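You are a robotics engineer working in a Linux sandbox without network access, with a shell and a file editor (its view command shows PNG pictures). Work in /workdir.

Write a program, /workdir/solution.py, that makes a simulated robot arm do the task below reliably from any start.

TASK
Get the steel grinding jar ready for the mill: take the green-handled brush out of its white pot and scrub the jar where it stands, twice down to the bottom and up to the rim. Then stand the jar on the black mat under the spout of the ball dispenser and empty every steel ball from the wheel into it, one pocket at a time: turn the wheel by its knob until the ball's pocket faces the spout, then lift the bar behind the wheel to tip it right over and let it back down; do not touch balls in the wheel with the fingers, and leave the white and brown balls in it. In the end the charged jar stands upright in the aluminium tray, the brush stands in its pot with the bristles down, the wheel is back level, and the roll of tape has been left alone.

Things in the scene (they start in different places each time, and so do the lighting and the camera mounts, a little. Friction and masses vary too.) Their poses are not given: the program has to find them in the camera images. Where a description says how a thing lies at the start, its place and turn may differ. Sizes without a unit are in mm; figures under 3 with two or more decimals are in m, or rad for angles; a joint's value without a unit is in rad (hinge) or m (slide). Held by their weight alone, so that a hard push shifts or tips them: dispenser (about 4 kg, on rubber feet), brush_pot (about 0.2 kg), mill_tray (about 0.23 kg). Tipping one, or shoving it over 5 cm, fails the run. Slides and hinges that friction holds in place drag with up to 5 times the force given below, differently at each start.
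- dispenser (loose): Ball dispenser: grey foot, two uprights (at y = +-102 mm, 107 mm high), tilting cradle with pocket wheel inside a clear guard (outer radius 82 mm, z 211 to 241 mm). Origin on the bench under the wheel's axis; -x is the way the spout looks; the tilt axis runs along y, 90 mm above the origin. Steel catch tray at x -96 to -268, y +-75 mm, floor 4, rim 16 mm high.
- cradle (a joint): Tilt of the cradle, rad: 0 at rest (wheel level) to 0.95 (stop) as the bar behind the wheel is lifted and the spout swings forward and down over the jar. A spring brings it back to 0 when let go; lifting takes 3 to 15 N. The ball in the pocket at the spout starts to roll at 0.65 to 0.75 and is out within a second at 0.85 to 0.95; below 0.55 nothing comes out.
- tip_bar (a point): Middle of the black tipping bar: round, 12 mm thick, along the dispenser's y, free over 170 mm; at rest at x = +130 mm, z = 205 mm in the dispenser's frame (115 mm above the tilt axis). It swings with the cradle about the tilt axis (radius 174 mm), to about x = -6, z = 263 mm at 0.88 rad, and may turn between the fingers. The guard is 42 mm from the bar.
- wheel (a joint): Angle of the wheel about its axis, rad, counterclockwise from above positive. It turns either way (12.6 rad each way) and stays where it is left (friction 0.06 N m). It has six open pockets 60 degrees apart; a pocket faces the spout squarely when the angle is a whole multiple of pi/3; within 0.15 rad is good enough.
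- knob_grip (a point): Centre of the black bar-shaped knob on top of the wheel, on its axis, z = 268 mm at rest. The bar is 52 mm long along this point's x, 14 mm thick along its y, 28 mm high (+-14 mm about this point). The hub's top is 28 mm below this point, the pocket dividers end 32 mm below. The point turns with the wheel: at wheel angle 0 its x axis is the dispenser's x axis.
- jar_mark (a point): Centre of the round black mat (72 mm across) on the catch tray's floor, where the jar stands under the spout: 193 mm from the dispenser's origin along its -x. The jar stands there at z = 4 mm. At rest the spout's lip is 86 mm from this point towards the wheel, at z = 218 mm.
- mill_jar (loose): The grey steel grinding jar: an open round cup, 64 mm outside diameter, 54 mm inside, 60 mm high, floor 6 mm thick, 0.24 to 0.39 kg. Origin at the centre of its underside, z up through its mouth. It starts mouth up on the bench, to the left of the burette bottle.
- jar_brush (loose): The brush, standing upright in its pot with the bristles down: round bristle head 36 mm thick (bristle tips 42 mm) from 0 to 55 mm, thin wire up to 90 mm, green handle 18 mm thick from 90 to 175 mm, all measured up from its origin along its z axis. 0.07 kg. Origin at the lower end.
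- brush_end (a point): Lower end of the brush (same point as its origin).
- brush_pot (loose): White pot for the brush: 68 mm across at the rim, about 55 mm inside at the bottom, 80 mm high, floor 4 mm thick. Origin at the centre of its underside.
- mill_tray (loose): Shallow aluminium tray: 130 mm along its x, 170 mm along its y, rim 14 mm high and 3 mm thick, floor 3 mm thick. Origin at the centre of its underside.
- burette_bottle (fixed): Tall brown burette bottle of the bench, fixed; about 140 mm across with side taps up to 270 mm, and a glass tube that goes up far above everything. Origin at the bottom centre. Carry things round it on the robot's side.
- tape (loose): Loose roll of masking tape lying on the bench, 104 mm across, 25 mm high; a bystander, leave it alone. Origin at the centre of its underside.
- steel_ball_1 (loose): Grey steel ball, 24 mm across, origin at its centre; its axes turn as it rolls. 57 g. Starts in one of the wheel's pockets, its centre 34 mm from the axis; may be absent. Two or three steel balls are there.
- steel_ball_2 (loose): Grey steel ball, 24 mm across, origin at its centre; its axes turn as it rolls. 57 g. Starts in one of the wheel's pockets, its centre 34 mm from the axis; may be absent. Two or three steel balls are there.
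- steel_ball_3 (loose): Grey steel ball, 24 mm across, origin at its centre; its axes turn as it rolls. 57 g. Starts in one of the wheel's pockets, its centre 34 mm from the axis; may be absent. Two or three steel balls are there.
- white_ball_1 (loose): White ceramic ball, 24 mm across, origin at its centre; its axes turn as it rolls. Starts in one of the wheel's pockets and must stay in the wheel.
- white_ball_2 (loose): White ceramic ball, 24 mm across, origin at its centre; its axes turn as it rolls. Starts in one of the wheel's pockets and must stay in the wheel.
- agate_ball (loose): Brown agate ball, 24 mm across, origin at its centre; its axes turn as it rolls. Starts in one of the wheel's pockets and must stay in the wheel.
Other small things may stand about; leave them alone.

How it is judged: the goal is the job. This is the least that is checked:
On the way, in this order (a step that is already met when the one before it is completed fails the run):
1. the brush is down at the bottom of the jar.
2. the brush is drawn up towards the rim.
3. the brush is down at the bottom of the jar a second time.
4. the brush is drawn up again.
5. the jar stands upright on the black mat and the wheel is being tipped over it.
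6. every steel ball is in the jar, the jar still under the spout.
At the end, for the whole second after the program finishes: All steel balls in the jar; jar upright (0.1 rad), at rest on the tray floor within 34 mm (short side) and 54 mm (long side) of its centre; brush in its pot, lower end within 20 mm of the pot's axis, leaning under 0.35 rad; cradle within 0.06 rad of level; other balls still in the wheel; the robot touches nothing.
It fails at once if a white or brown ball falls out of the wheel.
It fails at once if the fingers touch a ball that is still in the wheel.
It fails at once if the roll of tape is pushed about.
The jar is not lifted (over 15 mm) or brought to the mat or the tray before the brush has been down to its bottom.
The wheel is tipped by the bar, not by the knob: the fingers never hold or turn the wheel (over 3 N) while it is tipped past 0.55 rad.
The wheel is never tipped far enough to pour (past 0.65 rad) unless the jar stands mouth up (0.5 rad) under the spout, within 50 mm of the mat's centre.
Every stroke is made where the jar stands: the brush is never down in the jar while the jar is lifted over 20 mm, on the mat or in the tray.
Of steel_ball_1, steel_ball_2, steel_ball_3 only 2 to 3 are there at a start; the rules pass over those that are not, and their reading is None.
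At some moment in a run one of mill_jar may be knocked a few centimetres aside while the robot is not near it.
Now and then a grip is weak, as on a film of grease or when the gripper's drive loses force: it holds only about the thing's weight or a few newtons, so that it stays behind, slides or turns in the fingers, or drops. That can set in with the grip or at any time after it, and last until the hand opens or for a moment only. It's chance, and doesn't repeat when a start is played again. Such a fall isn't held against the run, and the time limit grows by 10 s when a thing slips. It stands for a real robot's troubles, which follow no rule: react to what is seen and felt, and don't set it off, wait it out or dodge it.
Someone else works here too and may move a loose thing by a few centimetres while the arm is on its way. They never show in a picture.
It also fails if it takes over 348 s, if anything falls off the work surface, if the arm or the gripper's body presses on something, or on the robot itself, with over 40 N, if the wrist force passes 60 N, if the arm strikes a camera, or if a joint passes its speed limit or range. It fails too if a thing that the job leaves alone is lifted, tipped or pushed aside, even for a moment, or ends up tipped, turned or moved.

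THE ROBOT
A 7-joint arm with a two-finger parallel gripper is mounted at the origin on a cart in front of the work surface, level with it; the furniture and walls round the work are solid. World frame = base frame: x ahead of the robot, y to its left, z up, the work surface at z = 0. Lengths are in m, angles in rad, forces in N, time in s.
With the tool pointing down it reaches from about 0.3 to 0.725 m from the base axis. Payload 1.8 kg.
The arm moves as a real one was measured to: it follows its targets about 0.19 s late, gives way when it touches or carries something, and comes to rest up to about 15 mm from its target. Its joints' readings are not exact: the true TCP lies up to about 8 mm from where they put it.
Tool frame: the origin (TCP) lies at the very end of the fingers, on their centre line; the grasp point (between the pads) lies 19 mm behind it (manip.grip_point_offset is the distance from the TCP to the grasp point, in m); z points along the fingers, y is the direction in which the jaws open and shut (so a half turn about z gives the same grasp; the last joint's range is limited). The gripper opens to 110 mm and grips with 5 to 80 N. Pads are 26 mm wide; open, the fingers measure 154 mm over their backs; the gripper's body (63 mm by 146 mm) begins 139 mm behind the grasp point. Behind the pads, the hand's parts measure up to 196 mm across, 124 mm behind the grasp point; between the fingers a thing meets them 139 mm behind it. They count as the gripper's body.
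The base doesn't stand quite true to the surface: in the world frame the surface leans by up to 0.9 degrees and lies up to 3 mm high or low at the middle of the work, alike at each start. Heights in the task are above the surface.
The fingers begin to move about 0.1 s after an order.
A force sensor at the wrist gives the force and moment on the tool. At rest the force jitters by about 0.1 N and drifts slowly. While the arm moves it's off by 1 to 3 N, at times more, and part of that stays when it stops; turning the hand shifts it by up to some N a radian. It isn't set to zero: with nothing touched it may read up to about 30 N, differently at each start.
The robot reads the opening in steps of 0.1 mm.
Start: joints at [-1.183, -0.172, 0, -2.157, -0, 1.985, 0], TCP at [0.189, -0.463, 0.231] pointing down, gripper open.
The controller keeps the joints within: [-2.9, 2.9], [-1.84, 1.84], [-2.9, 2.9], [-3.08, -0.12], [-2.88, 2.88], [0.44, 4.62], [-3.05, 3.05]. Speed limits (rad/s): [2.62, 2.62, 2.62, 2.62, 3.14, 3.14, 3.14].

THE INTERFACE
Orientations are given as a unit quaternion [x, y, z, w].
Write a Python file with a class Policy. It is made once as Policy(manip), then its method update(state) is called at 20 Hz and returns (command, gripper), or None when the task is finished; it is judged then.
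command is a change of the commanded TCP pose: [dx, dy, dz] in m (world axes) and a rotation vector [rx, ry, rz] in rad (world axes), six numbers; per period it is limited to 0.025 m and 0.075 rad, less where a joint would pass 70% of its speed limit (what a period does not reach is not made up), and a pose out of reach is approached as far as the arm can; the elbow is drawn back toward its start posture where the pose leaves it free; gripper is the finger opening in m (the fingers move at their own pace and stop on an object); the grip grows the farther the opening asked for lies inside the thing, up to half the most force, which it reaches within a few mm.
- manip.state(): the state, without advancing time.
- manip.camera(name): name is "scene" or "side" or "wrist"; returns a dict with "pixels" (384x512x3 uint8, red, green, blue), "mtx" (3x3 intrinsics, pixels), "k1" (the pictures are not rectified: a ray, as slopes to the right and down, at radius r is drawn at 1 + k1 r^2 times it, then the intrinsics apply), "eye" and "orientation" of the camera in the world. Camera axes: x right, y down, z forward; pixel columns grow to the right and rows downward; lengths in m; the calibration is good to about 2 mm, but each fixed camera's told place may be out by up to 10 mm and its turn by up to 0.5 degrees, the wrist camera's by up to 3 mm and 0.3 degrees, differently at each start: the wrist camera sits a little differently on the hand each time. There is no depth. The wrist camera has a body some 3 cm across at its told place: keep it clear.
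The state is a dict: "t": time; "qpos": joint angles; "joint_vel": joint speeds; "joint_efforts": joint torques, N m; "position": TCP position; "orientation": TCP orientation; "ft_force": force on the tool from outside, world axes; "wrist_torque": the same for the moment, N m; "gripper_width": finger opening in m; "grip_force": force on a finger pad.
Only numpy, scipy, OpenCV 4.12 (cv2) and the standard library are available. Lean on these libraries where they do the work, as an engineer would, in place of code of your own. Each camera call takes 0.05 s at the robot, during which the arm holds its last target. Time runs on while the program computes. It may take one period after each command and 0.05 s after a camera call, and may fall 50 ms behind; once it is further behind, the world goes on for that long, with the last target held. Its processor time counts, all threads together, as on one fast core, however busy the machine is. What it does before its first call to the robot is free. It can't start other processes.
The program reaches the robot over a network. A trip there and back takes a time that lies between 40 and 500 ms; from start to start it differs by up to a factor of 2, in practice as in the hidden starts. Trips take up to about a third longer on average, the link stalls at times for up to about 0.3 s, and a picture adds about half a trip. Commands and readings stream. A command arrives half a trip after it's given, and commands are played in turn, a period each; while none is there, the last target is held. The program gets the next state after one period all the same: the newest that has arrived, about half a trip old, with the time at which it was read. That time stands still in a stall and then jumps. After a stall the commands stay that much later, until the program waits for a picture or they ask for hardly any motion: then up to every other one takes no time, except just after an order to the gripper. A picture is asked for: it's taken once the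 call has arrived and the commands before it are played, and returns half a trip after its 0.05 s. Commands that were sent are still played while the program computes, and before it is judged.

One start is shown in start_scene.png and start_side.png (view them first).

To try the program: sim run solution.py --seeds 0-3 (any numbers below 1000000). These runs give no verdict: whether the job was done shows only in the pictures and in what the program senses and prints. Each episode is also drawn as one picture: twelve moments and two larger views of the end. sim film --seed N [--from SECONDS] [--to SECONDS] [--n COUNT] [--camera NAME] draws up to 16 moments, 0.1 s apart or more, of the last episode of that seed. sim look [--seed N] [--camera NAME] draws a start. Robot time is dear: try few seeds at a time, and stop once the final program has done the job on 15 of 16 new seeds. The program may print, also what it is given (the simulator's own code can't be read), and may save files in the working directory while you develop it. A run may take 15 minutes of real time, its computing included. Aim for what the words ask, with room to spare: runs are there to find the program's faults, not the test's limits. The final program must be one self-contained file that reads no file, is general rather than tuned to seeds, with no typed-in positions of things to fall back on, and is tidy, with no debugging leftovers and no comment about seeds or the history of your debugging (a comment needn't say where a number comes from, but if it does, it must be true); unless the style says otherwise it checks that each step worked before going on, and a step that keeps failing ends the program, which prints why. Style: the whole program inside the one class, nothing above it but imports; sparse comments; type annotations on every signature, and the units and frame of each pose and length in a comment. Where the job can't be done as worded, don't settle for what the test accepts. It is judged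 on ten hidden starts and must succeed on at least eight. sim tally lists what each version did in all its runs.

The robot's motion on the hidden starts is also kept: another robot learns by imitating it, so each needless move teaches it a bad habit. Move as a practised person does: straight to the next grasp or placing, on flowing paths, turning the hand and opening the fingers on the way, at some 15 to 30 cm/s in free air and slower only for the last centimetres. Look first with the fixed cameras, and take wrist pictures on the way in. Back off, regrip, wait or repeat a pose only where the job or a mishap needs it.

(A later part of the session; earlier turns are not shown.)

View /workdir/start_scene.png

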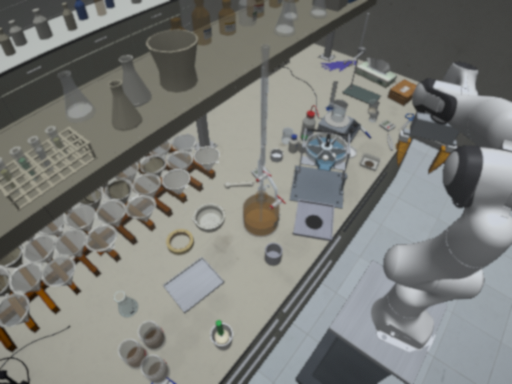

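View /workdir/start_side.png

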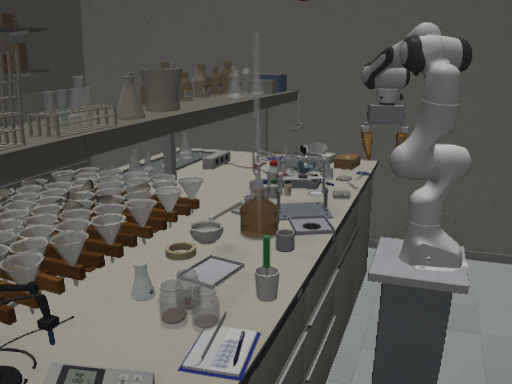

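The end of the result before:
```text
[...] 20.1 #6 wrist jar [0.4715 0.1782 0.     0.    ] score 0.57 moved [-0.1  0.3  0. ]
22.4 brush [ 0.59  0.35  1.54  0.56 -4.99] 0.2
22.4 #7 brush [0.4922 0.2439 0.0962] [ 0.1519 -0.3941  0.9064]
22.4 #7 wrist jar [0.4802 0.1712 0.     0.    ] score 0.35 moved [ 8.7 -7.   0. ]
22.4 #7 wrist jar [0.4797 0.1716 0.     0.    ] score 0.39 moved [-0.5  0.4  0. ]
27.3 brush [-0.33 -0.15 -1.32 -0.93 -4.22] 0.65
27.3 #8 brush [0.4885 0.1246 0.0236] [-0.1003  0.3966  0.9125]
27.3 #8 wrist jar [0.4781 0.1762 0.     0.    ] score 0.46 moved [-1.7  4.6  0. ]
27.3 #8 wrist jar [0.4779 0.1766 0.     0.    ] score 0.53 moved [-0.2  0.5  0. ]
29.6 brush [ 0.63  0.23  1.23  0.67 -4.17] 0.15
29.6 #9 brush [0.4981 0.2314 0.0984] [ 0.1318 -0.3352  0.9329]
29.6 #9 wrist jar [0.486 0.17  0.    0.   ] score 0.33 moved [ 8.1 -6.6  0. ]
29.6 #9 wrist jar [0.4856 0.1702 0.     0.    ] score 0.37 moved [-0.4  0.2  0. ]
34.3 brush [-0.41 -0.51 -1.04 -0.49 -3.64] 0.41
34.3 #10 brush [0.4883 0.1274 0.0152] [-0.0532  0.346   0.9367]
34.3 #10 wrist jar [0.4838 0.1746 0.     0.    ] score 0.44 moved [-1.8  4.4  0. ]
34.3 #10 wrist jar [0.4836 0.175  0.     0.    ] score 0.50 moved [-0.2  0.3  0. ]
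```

```bash
cd /workdir && sed -n 262,720p solution.py
```

```bash
cd /workdir && python3 show.py 10289 steps | head -30; python3 show.py 10289 pics 2 3 4 5
```

View /workdir/a.png

```text
    # ---- Jar ----

    def take_jar(self) -> Step:
        yield from self.travel(self.jar_grip() + [0, 0, 0.075, 0, 0], 0.10)
        camera = self.picture("wrist")
        self.jar = self.locate(camera, "jar", self.jar, 0.08)
        self.balls_seen = self.count_balls(camera)
        grip = self.jar_grip()
        yield from self.move([(grip + [0, 0, 0.055, 0, 0], self.NEAR), (grip, 0.1)])
        yield from self.grip(self.JAR_WIDTH)
        self.trimming = True
        self.jar_base = self.to_tool(self.jar[:3], self.state) * [1, 0, 1]

    def jar_pose(self, base: np.ndarray, yaw: float) -> np.ndarray:
        """Hand pose that holds the jar's underside at `base`."""
        pose = np.r_[0, 0, 0, yaw, self.target[4]]
        pose[:3] = base - self.rotation(pose).apply(self.jar_base)
        return pose

    def carry_jar(self, place: np.ndarray, yaw: float) -> Step:
        """Carries low, so that a jar which slips out lands on its base."""
        goal = self.jar_pose(place + self.CARRY * self.UP, yaw)
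        lifted = np.r_[self.target[:2], goal[2] + 0.005, self.target[3:]]
        way = self.route(lifted, goal)
        yield from self.move([(lifted, 0.13)] + [(pose, 0.22) for pose in way])

    def set_jar_down(self, place: np.ndarray) -> Step:
        self.set_lever(self.jar_base)
        down = self.jar_pose(place, self.target[3])
        yield from self.move([(down + [0, 0, 0.035, 0, 0], self.SLOW),
                              (down + [0, 0, 0.018, 0, 0], 0.04)])
        yield from self.settle(0.003, axes=2, timeout=0.6)
        yield from self.touch_down(down, 0.04)
        self.jar, self.trimming = np.r_[place, 0.0], False
        yield from self.release(0.095)

    # ---- Dispenser ----

    def on_dispenser(self, point: Sequence[float]) -> np.ndarray:
        """World position of a point given in the dispenser's frame."""
        return self.dispenser[:3] + self.turned(point, self.dispenser[3])

    def dispenser_behind(self, mat: np.ndarray) -> np.ndarray:
        return mat - np.r_[self.turned(self.MAT * [1, 1, 0], mat[3]), 0]

    def look_at_wheel(self) -> Step:
        """Returns a wrist picture from beside the knob, which then hides no ball entirely."""
        eye = self.turned([0, 0.04, 0], self.wrapped(self.wheel, np.pi))
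        view = np.r_[self.on_dispenser(eye + [-0.017, -0.078, 0.31]),
                     self.dispenser[3] + np.pi / 2, 0.0]
        yield from self.travel(view, 0.042)
        yield from self.settle(0.035)
        return self.picture("wrist")

    def find_wheel(self, camera: Camera) -> None:
        """Updates the dispenser's pose and the wheel's angle (to within a half turn)."""
        self.dispenser = self.locate(camera, "cradle", self.dispenser, 0.035, 0.08, True)
        pose, _ = self.match(camera, "wheel", self.dispenser, (0, 0),
                             np.arange(0, np.pi / 3, 0.03), 0.0015)
        pose, score = self.match(camera, "wheel", pose, (0.006, 0.006),
                                 pose[3] + np.array([-0.02, 0, 0.02]), 0.001)
        if score < 0.4:
            raise RuntimeError("the wheel's dividers are not to be seen")
        self.dispenser[:2] = pose[:2]
        knob = np.linspace([-0.024, 0, 0.275], [0.024, 0, 0.275], 25)
        self.wheel = min(pose[3] - self.dispenser[3] + np.arange(3) * np.pi / 3,
                         key=lambda angle: self.colours(camera, knob, angle).mean())

    def steel_pockets(self, camera: Camera) -> list[int]:
        """The pockets with a steel ball; pocket k faces the spout at wheel angle -k pi / 3."""
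        disc = np.array([[x, y, 0] for x in np.linspace(-1, 1, 13) for y in np.linspace(-1, 1, 13)
                         if np.hypot(x, y) <= 1])
        hub = [0, 0, 0.24] + 0.0235 * disc
        knob = np.array(list(itertools.product((-0.028, 0.028), (-0.009, 0.009), (0.252, 0.284))))
        covered = np.zeros(camera["pixels"].shape[:2], np.uint8)
        for solid in (hub, knob):
            cv2.fillConvexPoly(covered, cv2.convexHull(self.wheel_pixels(camera, solid, self.wheel)), 1)
        covered |= cv2.dilate(camera["layers"][..., 3], np.ones((3, 3)))
        angles = self.wheel + np.arange(6) * np.pi / 3
        floor = np.median(np.vstack([self.colours(camera, [-0.06, 0, 0.222] + 0.007 * disc, angle)
                                     for angle in angles]), axis=0)
        warmth, light = np.zeros(6), np.zeros(6)
        for k, angle in enumerate(angles):
            spot = [-self.BALL_RING, 0, self.BALL_HEIGHT] + 0.009 * disc
            u, v = self.wheel_pixels(camera, spot, angle).T
            spot = spot[covered[v, u] == 0]
            if len(spot) < 10:
                raise RuntimeError("a pocket is hidden")
            red, light[k], _ = np.median(self.colours(camera, spot, angle), axis=0)
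            warmth[k] = (red / light[k]) / (floor[0] / floor[1])  # 1 for the bare blue floor
            self.note("pocket", len(spot), warmth[k].round(2), light[k])
        # Of the colourless balls the two lightest are the white ones.
        grey = [k for k in np.argsort(-light) if 1.12 < warmth[k] < 1.9]
        white, steel = light[grey[:2]], grey[2:]
        if (np.count_nonzero(warmth >= 1.9) != 1 or len(white) < 2 or white[1] < 0.83 * white[0]
                or np.any(light[steel] > 0.88 * white[1])):
            raise RuntimeError("the balls cannot be told apart")
        return steel

    def wheel_pixels(self, camera: Camera, points: np.ndarray, angle: float) -> np.ndarray:
        """Pixels of points given in the dispenser's frame and turned by `angle` about its axis."""
        pixels = self.project(camera, self.on_dispenser(self.turned(points, angle)))
        return np.rint(pixels).clip(0, np.array(camera["pixels"].shape[1::-1]) - 1).astype(np.int32)

    def colours(self, camera: Camera, points: np.ndarray, angle: float) -> np.ndarray:
        u, v = self.wheel_pixels(camera, points, angle).T
        return camera["pixels"][v, u] + 1.0

    def next_turn(self, steel: list[int]) -> float:
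        """First turn of the shortest round of the given pockets past the spout."""
        def turns(order: tuple[int, ...]) -> np.ndarray:
            return self.wrapped(np.diff([self.wheel] + [-k * np.pi / 3 for k in order]))
        return min(map(turns, itertools.permutations(steel)),
                   key=lambda t: np.abs(t).sum() + (abs(t[0]) > 0.1))[0]

    def turn_wheel(self, turn: float) -> Step:
        grip = self.on_dispenser(self.KNOB_GRIP)
        bearing, home = np.arctan2(grip[1], grip[0]), self.target[3]
        ways = [turn] + ([turn - np.sign(turn) * 2 * np.pi] if abs(turn) > 2.9 else [])
        starts = self.dispenser[3] + self.wheel + np.pi * np.arange(-2, 3)
        first, last = min(((yaw, yaw + way) for yaw in starts for way in ways
                           if max(abs(yaw - bearing), abs(yaw + way - bearing)) < 2.85),
                          key=lambda pair: abs(pair[0] - home) + abs(pair[1] - home))
        pose = np.r_[grip, first, 0.0]
        yield from self.move([(pose + [0, 0, 0.04, 0, 0], self.NEAR), (pose, self.SLOW)])
        yield from self.grip(0.014)
        yield from self.move([(np.r_[grip, last + 0.04 * np.sign(last - first), 0.0], self.SLOW)])
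        self.wheel += turn
        yield from self.wait(0.2)
        yield from self.release(0.042)

    def bar_pose(self, tilt: float) -> np.ndarray:
        arm = self.BAR_ARM * np.exp(1j * tilt)
        point = [arm.real, self.BAR_SIDE, self.PIVOT_HEIGHT + arm.imag - self.BAR_DEPTH]
        return np.r_[self.on_dispenser(point), self.dispenser[3] + np.pi / 2, 0.0]

    def tilt(self, hand: np.ndarray | None = None) -> float:
        """The cradle's tilt with the bar held at a hand pose, by default the measured one."""
        position = self.state["position"] if hand is None else hand[:3]
        x, _, z = self.turned(position - self.dispenser[:3], -self.dispenser[3])
        return np.angle((x + 1j * (z + self.BAR_DEPTH - self.PIVOT_HEIGHT)) / self.BAR_ARM)

    def tip_wheel(self) -> Step:
        """Pours one pocket; returns False, without pouring, if the jar is moved meanwhile."""
        before = self.picture("scene")
        rest = self.bar_pose(0.0)
        yield from self.move([(rest + [0, 0, 0.10, 0, 0], self.FAST),
                              (rest + [0, 0, 0.025, 0, 0], self.NEAR), (rest, self.SLOW)])
        yield from self.grip(0.012)
        jar_stayed = True
        try:
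            jar_stayed = yield from self.pour(before)
        except RuntimeError as error:
            if self.state["gripper_width"] < self.SHUT:
                raise
            print(f"{self.state['t']:.1f} s, letting the bar back down: {error}")
        yield from self.move([(self.bar_pose(tilt), self.NEAR if tilt > 0.1 else self.SLOW)
                              for tilt in np.linspace(self.tilt(), 0.0, 10)], careful=False)
        yield from self.wait(0.15)
        yield from self.release(0.042)
        return jar_stayed

    def pour(self, before: Camera) -> Step:
        order, checked = self.POUR + 0.07, False  # the arm trails its target under the load

        def jar_gone() -> bool:
            """One last look at the jar, just short of the tilt at which a ball can roll."""
            nonlocal checked
            if checked or self.tilt(self.target) < 0.48:
                return False
            checked = True
            return self.jar_moved(before, self.picture("scene"))
        arc = [(self.bar_pose(tilt), self.NEAR) for tilt in np.linspace(0.1, order, 10)]
        if (yield from self.move(arc, limit=30.0, until=jar_gone)):
            return False
        over = 0.0  # s spent tipped right over
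        for tick in range(50):
            if not self.holding():
                raise RuntimeError("the grip was lost")
            over += self.DT * (self.tilt() > self.POUR - 0.045)
            if over > 0.3:
                break
            if tick > 5 and not over:
                order = min(order + 0.01, self.POUR + 0.2)
                self.target = self.bar_pose(order)
            yield
        return True

    # ---- Motion ----

    def move(self, legs: list[tuple[np.ndarray, float]], limit: float = 18.0,
             careful: bool = True, until: Callable[[], bool] | None = None) -> Step:
        """Flows through (hand pose, speed) legs with rounded corners; True if `until` ended it."""
        poses = np.array([self.target] + [pose for pose, _ in legs])
        spans = np.diff(poses, axis=0)
        times = np.r_[0, np.cumsum(np.maximum(
            np.linalg.norm(spans[:, :3], axis=1) / [speed for _, speed in legs],
            np.linalg.norm(spans[:, 3:], axis=1) / self.TURN_RATE) + 1e-6)]
        ticks = np.arange(-2 * self.DT, times[-1] + 4 * self.DT, self.DT)
        path = np.column_stack([np.interp(ticks, times, column) for column in poses.T])
        before = self.state["ft_force"]
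        for pose in ndimage.uniform_filter1d(path, 7, axis=0, mode="nearest"):
            self.target = pose
            yield
            if careful and self.held_width and not self.holding():
                raise RuntimeError("the grip was lost")
            if careful and np.linalg.norm(self.state["ft_force"] - before) > limit:
                raise RuntimeError("the hand met something")
            if until and until():
                return True
        return False

    def travel(self, goal: np.ndarray, opening: float) -> Step:
        """Takes the empty hand over things to the hand pose `goal`, setting the fingers on the way."""
        legs, start = [], self.target.copy()
        if self.gap(start, goal) > 0.03:
            by_wheel = min(self.gap(pose, self.dispenser) for pose in (start, goal)) < 0.16
            height = 0.305 if by_wheel else 0.22
            if start[2] < height - 0.02:
                start[2] = height
                legs.append((start, self.NEAR if height - self.target[2] < 0.1 else self.FAST))
            over = np.r_[goal[:2], max(goal[2], height - 0.02), goal[3:]]
            legs += [(pose, self.FAST) for pose in self.route(start, over, avoid_pot=False)]
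        clear = min(self.target[2] + 0.05, goal[2] - 0.02)

        def set_fingers() -> bool:
            if self.state["position"][2] > clear:
                self.opening = opening
            return False
        yield from self.move(legs + [(goal, self.NEAR)], until=set_fingers)
        self.opening = opening

    def route(self, start: np.ndarray, goal: np.ndarray, avoid_pot: bool = True) -> np.ndarray:
        """Hand poses along a taut line that passes the bottle on the robot's side."""
        way = np.linspace(start, goal, 15)
        discs = [(self.bottle, self.TAP_RADIUS + 0.09)]  # centre, radius
        if avoid_pot:
            discs.append((self.pot[:2], 0.11))
        outward = self.bottle / np.linalg.norm(self.bottle)
        across = (way[:, :2] - self.bottle) @ [-outward[1], outward[0]]
        if across[0] * across[-1] < 0:
            way[1:-1, :2] -= 0.15 * outward
        for _ in range(120):
            way[1:-1, :2] = (way[:-2, :2] + way[1:-1, :2] + way[2:, :2]) / 3
            for centre, radius in discs:
                offset = way[:, :2] - centre
                distance = np.linalg.norm(offset, axis=1)
                # An end of the route that lies inside the disc is eased away from.
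                room = np.minimum.reduce([
                    np.full(15, radius),
                    distance[0] + 0.8 * np.linalg.norm(offset - offset[0], axis=1),
                    distance[-1] + 0.8 * np.linalg.norm(offset - offset[-1], axis=1)])
                way[:, :2] = centre + offset * np.maximum(1, room / (distance + 1e-9))[:, None]
        return way[1:]

    def clear_yaw(self, place: np.ndarray, preferred: float) -> float:
        """Hand yaw near `preferred` that keeps its body off the bottle's taps and the brush."""
        yaws = np.arctan2(place[1], place[0]) + np.arange(0.2, 2.6, 0.05)
        cost = np.abs(yaws - preferred)
        for centre, radius in ((self.bottle, self.TAP_RADIUS), (self.pot[:2], 0.03)):
            seen = complex(*(centre - place[:2])) * np.exp(-1j * yaws)
            room = np.hypot(np.maximum(np.abs(seen.real) - 0.035, 0),
                            np.maximum(np.abs(seen.imag) - 0.095, 0))
            cost += 50 * np.maximum(radius - room, 0)
        return yaws[cost.argmin()]

    def jar_grip(self) -> np.ndarray:
        """Hand pose at the jar, turned and leant clear of the spout, the taps and the brush."""
        yaw = self.mat[3] + np.pi
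        if self.gap(self.jar, self.mat) < 0.11:
            overlap = self.turned(self.jar[:3] - self.mat[:3], -self.mat[3])[0] - 0.025
        else:
            yaw = self.clear_yaw(self.jar, yaw)
            overlap = self.TAP_RADIUS + 0.04 - self.gap(self.jar, self.bottle)
        return np.r_[self.jar[:3] + self.JAR_GRIP * self.UP, yaw, np.clip(overlap / 0.16, 0, 0.3)]

    def touch_down(self, down: np.ndarray, speed: float) -> Step:
        """Lowers the held thing until it bears on what is expected at the hand pose `down`."""
        pushes = deque([self.state["ft_force"][2]] * 16, maxlen=16)

        def bears() -> bool:
            pushes.append(self.state["ft_force"][2])
            return min(pushes[-1], pushes[-2]) - np.median(list(pushes)[:10]) > 3.0
        yield from self.move([(down + [0, 0, 0.008, 0, 0], speed),
                              (down - [0, 0, 0.022, 0, 0], self.TOUCH)], 40.0, until=bears)
        height = self.state["position"][2]
        self.target[2] = height - 0.001
        if height > down[2] + 0.013:
            raise RuntimeError("it came down on something too high")

    def settle(self, tolerance: float, axes: int = 3, timeout: float = 1.2) -> Step:
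        for _ in range(round(timeout / self.DT)):
            if np.linalg.norm((self.trail[-1][0] - self.lever_point())[:axes]) < tolerance:
                return
            yield

    def wait(self, seconds: float) -> Step:
        for _ in range(round(seconds / self.DT)):
            yield

    def grip(self, width: float) -> Step:
        """Closes the fingers, once the hand has arrived, on a thing of the given width."""
        yield from self.settle(0.005, timeout=0.9)
        if np.linalg.norm(self.state["position"] - self.target[:3]) > 0.014:
            raise RuntimeError("the hand is held up short of its grip")
        self.opening, self.trimming = 0.0, False
        widths = deque(maxlen=3)
        for _ in range(40):
            yield
            widths.append(self.state["gripper_width"])
            if len(widths) == 3 and np.ptp(widths) < 0.0008 and widths[-1] < width + 0.012:
                if self.state["grip_force"] > 0.2 or widths[-1] < 0.003:
                    break
        self.held_width = width
        if not self.holding():
            raise RuntimeError(f"the fingers closed to {widths[-1] * 1000:.0f} mm")

    def release(self, opening: float) -> Step:
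        self.opening, self.held_width = opening, 0.0
        for _ in range(20):
            yield
            if self.state["gripper_width"] > opening - 0.015:
                break
        self.set_lever(np.zeros(3))
        self.trimming = True

    def holding(self) -> bool:
        least = max(self.SHUT, self.held_width - 0.012)
        return self.held_width > 0 and least < self.state["gripper_width"] < self.held_width + 0.009

    def adapt_trim(self) -> None:
        """Learns the arm's sideways error while it is not being sent sideways."""
        points, trims = map(np.array, zip(*self.trail))
        if self.gap(points[0], points[-1]) > 0.02:
            self.trim = 0.93 * self.trim
        else:
            error = self.limited((points[2] - self.lever_point()) * [1, 1, 0], 0.007)
            self.trim = self.limited(self.trim + 0.16 * (trims[2] + error - self.trim), 0.015)

    def lever_point(self) -> np.ndarray:
        return self.to_world(self.lever, self.state)

    def set_lever(self, lever: np.ndarray) -> None:
        change = self.rotation(self.target).apply(lever - self.lever)
        self.trail.extend([(point + change, trim) for point, trim in self.trail])
        self.lever = lever

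    # ---- Seeing ----

    def picture(self, name: str) -> Camera:
        """A camera's picture; "layers" adds a fourth channel that marks what the hand hides."""
        camera = self.manip.camera(name)
        red, green, blue = cv2.split(cv2.blur(camera["pixels"], (3, 3)).astype(np.float32))
        orange = (green > 1.5 * blue + 5) & (red > 1.2 * green) & (red < 2.2 * green)
        camera["layers"] = np.dstack([camera["pixels"], np.uint8(255 * orange * (name == "wrist"))])
        return camera

    def survey(self) -> None:
        """Rough poses of everything from the scene camera, and the wrist camera's mount."""
        wrist = self.picture("wrist")
        turn = Rotation.from_quat(self.state["orientation"]).inv()
        self.mount = (self.to_tool(wrist["eye"], self.state),  # m, tool frame
                      turn * Rotation.from_quat(wrist["orientation"]))
        camera = self.picture("scene")
        colour = camera["pixels"] / np.median(camera["pixels"], axis=(0, 1)) + 0.02
        brown = (colour[..., 0] > 1.6 * colour[..., 2]) & (colour[..., 0] > 1.2 * colour[..., 1])
        self.bottle = self.largest_blob(camera, ndimage.binary_opening(brown, iterations=4), 0.04)
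        handle = self.largest_blob(camera, self.green(camera), np.mean(self.HANDLE))
        self.pot, self.brush = np.r_[handle, 0.0, 0.0], np.r_[handle, self.POT_FLOOR]

        def black(x: np.ndarray, y: np.ndarray) -> np.ndarray:
            return self.plan_view(camera, x, y, 0.0).max(2) < 0.5 * np.median(camera["pixels"])
        self.mat = self.search(camera, "mat", np.zeros(1), black)
        self.mat[3] = self.match(camera, "tray and foot", self.mat, (0, 0),
                                 np.arange(-np.pi, np.pi, 0.04), 0.003)[0][3]
        self.dispenser = self.dispenser_behind(self.mat)
        taken = [(self.bottle, 0.09), (self.mat, 0.12), (self.dispenser, 0.16), (handle, 0.05)]

        def free(x: np.ndarray, y: np.ndarray) -> np.ndarray:
            return np.all([np.hypot(x - at[0], y - at[1]) > radius for at, radius in taken], axis=0)
        self.tray = self.search(camera, "tray", np.arange(-np.pi / 2, np.pi / 2, 0.1), free)
        self.jar = self.search(camera, "jar", np.zeros(1), free)
        self.shifted = False

    def shift_survey(self, shift: np.ndarray) -> None:
        """Takes the scene camera's error, as the first wrist picture shows it, off the survey."""
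        if not self.shifted:
            self.shifted = True
            for pose in (self.bottle, self.mat, self.dispenser, self.tray, self.jar):
                pose[:2] += self.limited(shift, 0.035)

    def jar_on_mat(self, camera: Camera) -> bool:
        """Judged from the wrist picture of the wheel, which shows the jar beyond the spout."""
        mat, _ = self.match(camera, "catch tray", self.mat, (0.02, 0.02), self.mat[3:], 0.0015)
        jar, score = self.match(camera, "jar", mat + [0, 0, self.MAT[2], 0], (0.03, 0.03),
                                np.zeros(1), 0.0015)
        return score > 0.25 and self.gap(jar, mat) < 0.013

    def count_balls(self, camera: Camera) -> int:
        balls = []

        def vacant(x: np.ndarray, y: np.ndarray) -> np.ndarray:
            return np.all([np.hypot(x - self.jar[0], y - self.jar[1]) < 0.018]
                          + [np.hypot(x - at[0], y - at[1]) > 0.02 for at in balls], axis=0)
        for _ in range(self.balls):
            ball, score = self.match(camera, "ball", self.jar + [0, 0, self.JAR_FLOOR, 0],
                                     (0.018, 0.018), np.zeros(1), 0.001, allowed=vacant)
            if score > 0.45:
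                balls.append(ball)
        return len(balls)

    def jar_moved(self, before: Camera, after: Camera) -> bool:
        """Whether the mat's surroundings differ between two scene pictures."""
        x, y = np.meshgrid(*(np.arange(-0.07, 0.07, 0.004) + at for at in self.mat[:2]))
        first, second = (cv2.GaussianBlur(self.plan_view(camera, x, y, 0.03).sum(2), (0, 0), 1)
                         for camera in (before, after))
        change = np.log((second + 30) / (first + 30))
        changed = np.count_nonzero(np.abs(change - np.median(change)) > 0.12)
        self.note("changed", changed, np.abs(change).max().round(2))
        return changed > 12

    def search(self, camera: Camera, name: str, yaws: np.ndarray,
               possible: Callable[..., np.ndarray]) -> np.ndarray:
        """Pose of a thing anywhere in reach where possible(x, y) holds."""
        def free(x: np.ndarray, y: np.ndarray) -> np.ndarray:
            return (np.hypot(x, y) < self.REACH[1]) & possible(x, y)
        middle, half = np.mean(self.REACH), np.ptp(self.REACH) / 2
        pose, score = self.match(camera, name, np.array([middle, 0, 0]), (half, 0.6), yaws, 0.004,
                                 allowed=free)
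        if score < 0.3:
            raise RuntimeError(f"the scene camera does not show the {name}")
        return pose

    def locate(self, camera: Camera, name: str, guess: np.ndarray, reach: float,
               turn: float = 0.0, free_height: bool = False) -> np.ndarray:
        """Pose of a thing within `reach` and `turn` of the guess, from a wrist picture."""
        yaws = guess[3] + (np.arange(-turn, turn + 0.01, 0.04) if turn else np.zeros(1))
        lookalike = {"jar": self.pot, "pot": self.jar}.get(name, np.full(2, np.inf))

        def allowed(x: np.ndarray, y: np.ndarray) -> np.ndarray:
            return ((np.hypot(x - guess[0], y - guess[1]) < 1.1 * reach)
                    & (np.hypot(x - lookalike[0], y - lookalike[1]) > 0.045))
        pose, _ = self.match(camera, name, guess, (reach, reach), yaws, 0.002, free_height, allowed)
        yaws = pose[3] + (np.array([-0.015, 0, 0.015]) if turn else np.zeros(1))
        pose, score = self.match(camera, name, pose, (0.004, 0.004), yaws, 0.0012, free_height)
        if score < (0.2 if reach > 0.02 else 0.12):
            raise RuntimeError(f"the {name} is not where it was expected")
        return pose

    def match(self, camera: Camera, name: str, centre: np.ndarray, reach: tuple[float, float],
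              yaws: np.ndarray, cell: float, free_height: bool = False,
              allowed: Callable[..., np.ndarray] | None = None) -> tuple[np.ndarray, float]:
        """Fits a thing's outlines to the picture's edges; returns its pose and a score near 0..1.

        Each outline is correlated with a plan view, of `cell` m a pixel, drawn at its height.
        """
        curves = self.outlines[name]
        pad = int(max(np.abs(points).max() for _, points, _, _ in curves) / cell) + 2
        nx, ny = (int(r / cell) + pad for r in reach)
```

```text
0.00 scrub_jar/take_brush/travel/move [ 0.19  -0.462  0.232 -1.175  0.   ] err [-0. -2.  0.] trim [0. 0. 0.] F [0. 0. 0.] w 110.5 g 0
4.30 scrub_jar/take_brush/move [0.391 0.349 0.214 1.934 0.008] err [-20. -40.   7.] trim [0. 0. 0.] F [-0.  2.  1.] w 60.1 g 0
5.73 scrub_jar/take_brush/grip/settle [0.406 0.328 0.125 2.026 0.256] err [ 1. -1. 16.] trim [ 2. -0.  0.] F [ 0.  2. -0.] w 60.1 g 0
5.92 scrub_jar/take_brush/grip [0.406 0.328 0.125 2.026 0.256] err [ 2. -2.  4.] trim [1. 0. 0.] F [-0.  2. -1.] w 60.1 g 0
6.38 scrub_jar/carry_brush/move [0.406 0.328 0.127 2.026 0.256] err [1. 1. 0.] trim [-5. -5.  0.] F [-0.  2.  1.] w 15.1 g 40
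8.18 scrub_jar/aim_brush/move [0.491 0.205 0.229 2.026 0.002] err [-6.  2. 15.] trim [-3. -1.  0.] F [ 2. -2.  0.] w 15.1 g 40
9.61 scrub_jar/aim_brush/settle [0.463 0.18  0.222 2.026 0.391] err [ 2. 12.  4.] trim [-2. -4.  0.] F [-1.  3. -1.] w 15.1 g 40
10.20 scrub_jar/touch_down/move [0.463 0.18  0.222 2.026 0.391] err [-0.  1. -3.] trim [ 2. -7.  0.] F [-0.  2. -1.] w 15.1 g 40
12.74 back_off/move [0.467 0.179 0.145 2.026 0.391] err [-0. -0. -1.] trim [ 1. -0.  0.] F [ 0.  2. -1.] w 15.1 g 40
13.93 scrub_jar/carry_brush/move [0.467 0.179 0.186 2.026 0.391] err [  9.   1. -19.] trim [-9. -6.  0.] F [-0.  2. -1.] w 14.9 g 40
15.14 scrub_jar/aim_brush/move [0.529 0.209 0.235 2.026 0.018] err [-34. -15.  21.] trim [-6. -1.  0.] F [-0.  1.  1.] w 15.1 g 40
16.69 scrub_jar/aim_brush/settle [0.469 0.178 0.222 2.026 0.393] err [-0.  6.  2.] trim [-1. -4.  0.] F [-0.  2. -1.] w 15.1 g 40
17.55 scrub_jar/touch_down/move [0.469 0.178 0.221 2.026 0.393] err [-0. -1. -1.] trim [ 6. -3.  0.] F [-0.  2. -1.] w 15.1 g 40
20.10 back_off/move [0.473 0.178 0.142 2.026 0.393] err [ 0.  0. -1.] trim [ 1. -0.  0.] F [-0.  2. -1.] w 15.1 g 40
21.17 scrub_jar/carry_brush/move [0.473 0.178 0.182 2.026 0.393] err [  9.   2. -19.] trim [-8. -6.  0.] F [-1.  3. -1.] w 14.9 g 40
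22.43 scrub_jar/aim_brush/move [ 0.53   0.207  0.226  2.026 -0.097] err [-27. -16.  19.] trim [-6. -1.  0.] F [-1.  1.  0.] w 14.9 g 40
23.93 scrub_jar/aim_brush/settle [0.476 0.175 0.221 2.026 0.384] err [0. 8. 3.] trim [-1. -4.  0.] F [-0.  2. -1.] w 14.9 g 40
24.78 scrub_jar/touch_down/move [0.476 0.175 0.221 2.026 0.384] err [-0. -1. -1.] trim [ 5. -4.  0.] F [-0.  2. -1.] w 14.9 g 40
27.33 back_off/move [0.479 0.175 0.141 2.026 0.384] err [ 0.  0. -1.] trim [ 1. -0.  0.] F [-0.  2. -1.] w 14.9 g 40
28.39 scrub_jar/carry_brush/move [0.479 0.175 0.182 2.026 0.384] err [  9.   2. -19.] trim [-8. -6.  0.] F [-1.  3. -1.] w 14.9 g 40
29.65 scrub_jar/aim_brush/move [ 0.533  0.202  0.23   2.026 -0.031] err [-26. -15.  18.] trim [-6. -1.  0.] F [0. 2. 0.] w 14.9 g 40
31.11 scrub_jar/aim_brush/settle [0.482 0.173 0.22  2.026 0.375] err [-1.  7.  3.] trim [-1. -4.  0.] F [ 0.  2. -2.] w 14.9 g 40
31.76 scrub_jar/touch_down/move [0.482 0.173 0.219 2.026 0.375] err [-0. -1. -1.] trim [ 4. -4.  0.] F [-0.  2. -1.] w 14.9 g 40
34.30 back_off/move [0.486 0.172 0.14  2.026 0.375] err [ 0.  0. -1.] trim [ 1. -0.  0.] F [-0.  2. -1.] w 14.9 g 40
35.36  [0.486 0.172 0.179 2.026 0.375] err [  8.   2. -26.] trim [ 1. -3.  0.] F [-1.  2. -2.] w 14.9 g 40
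```

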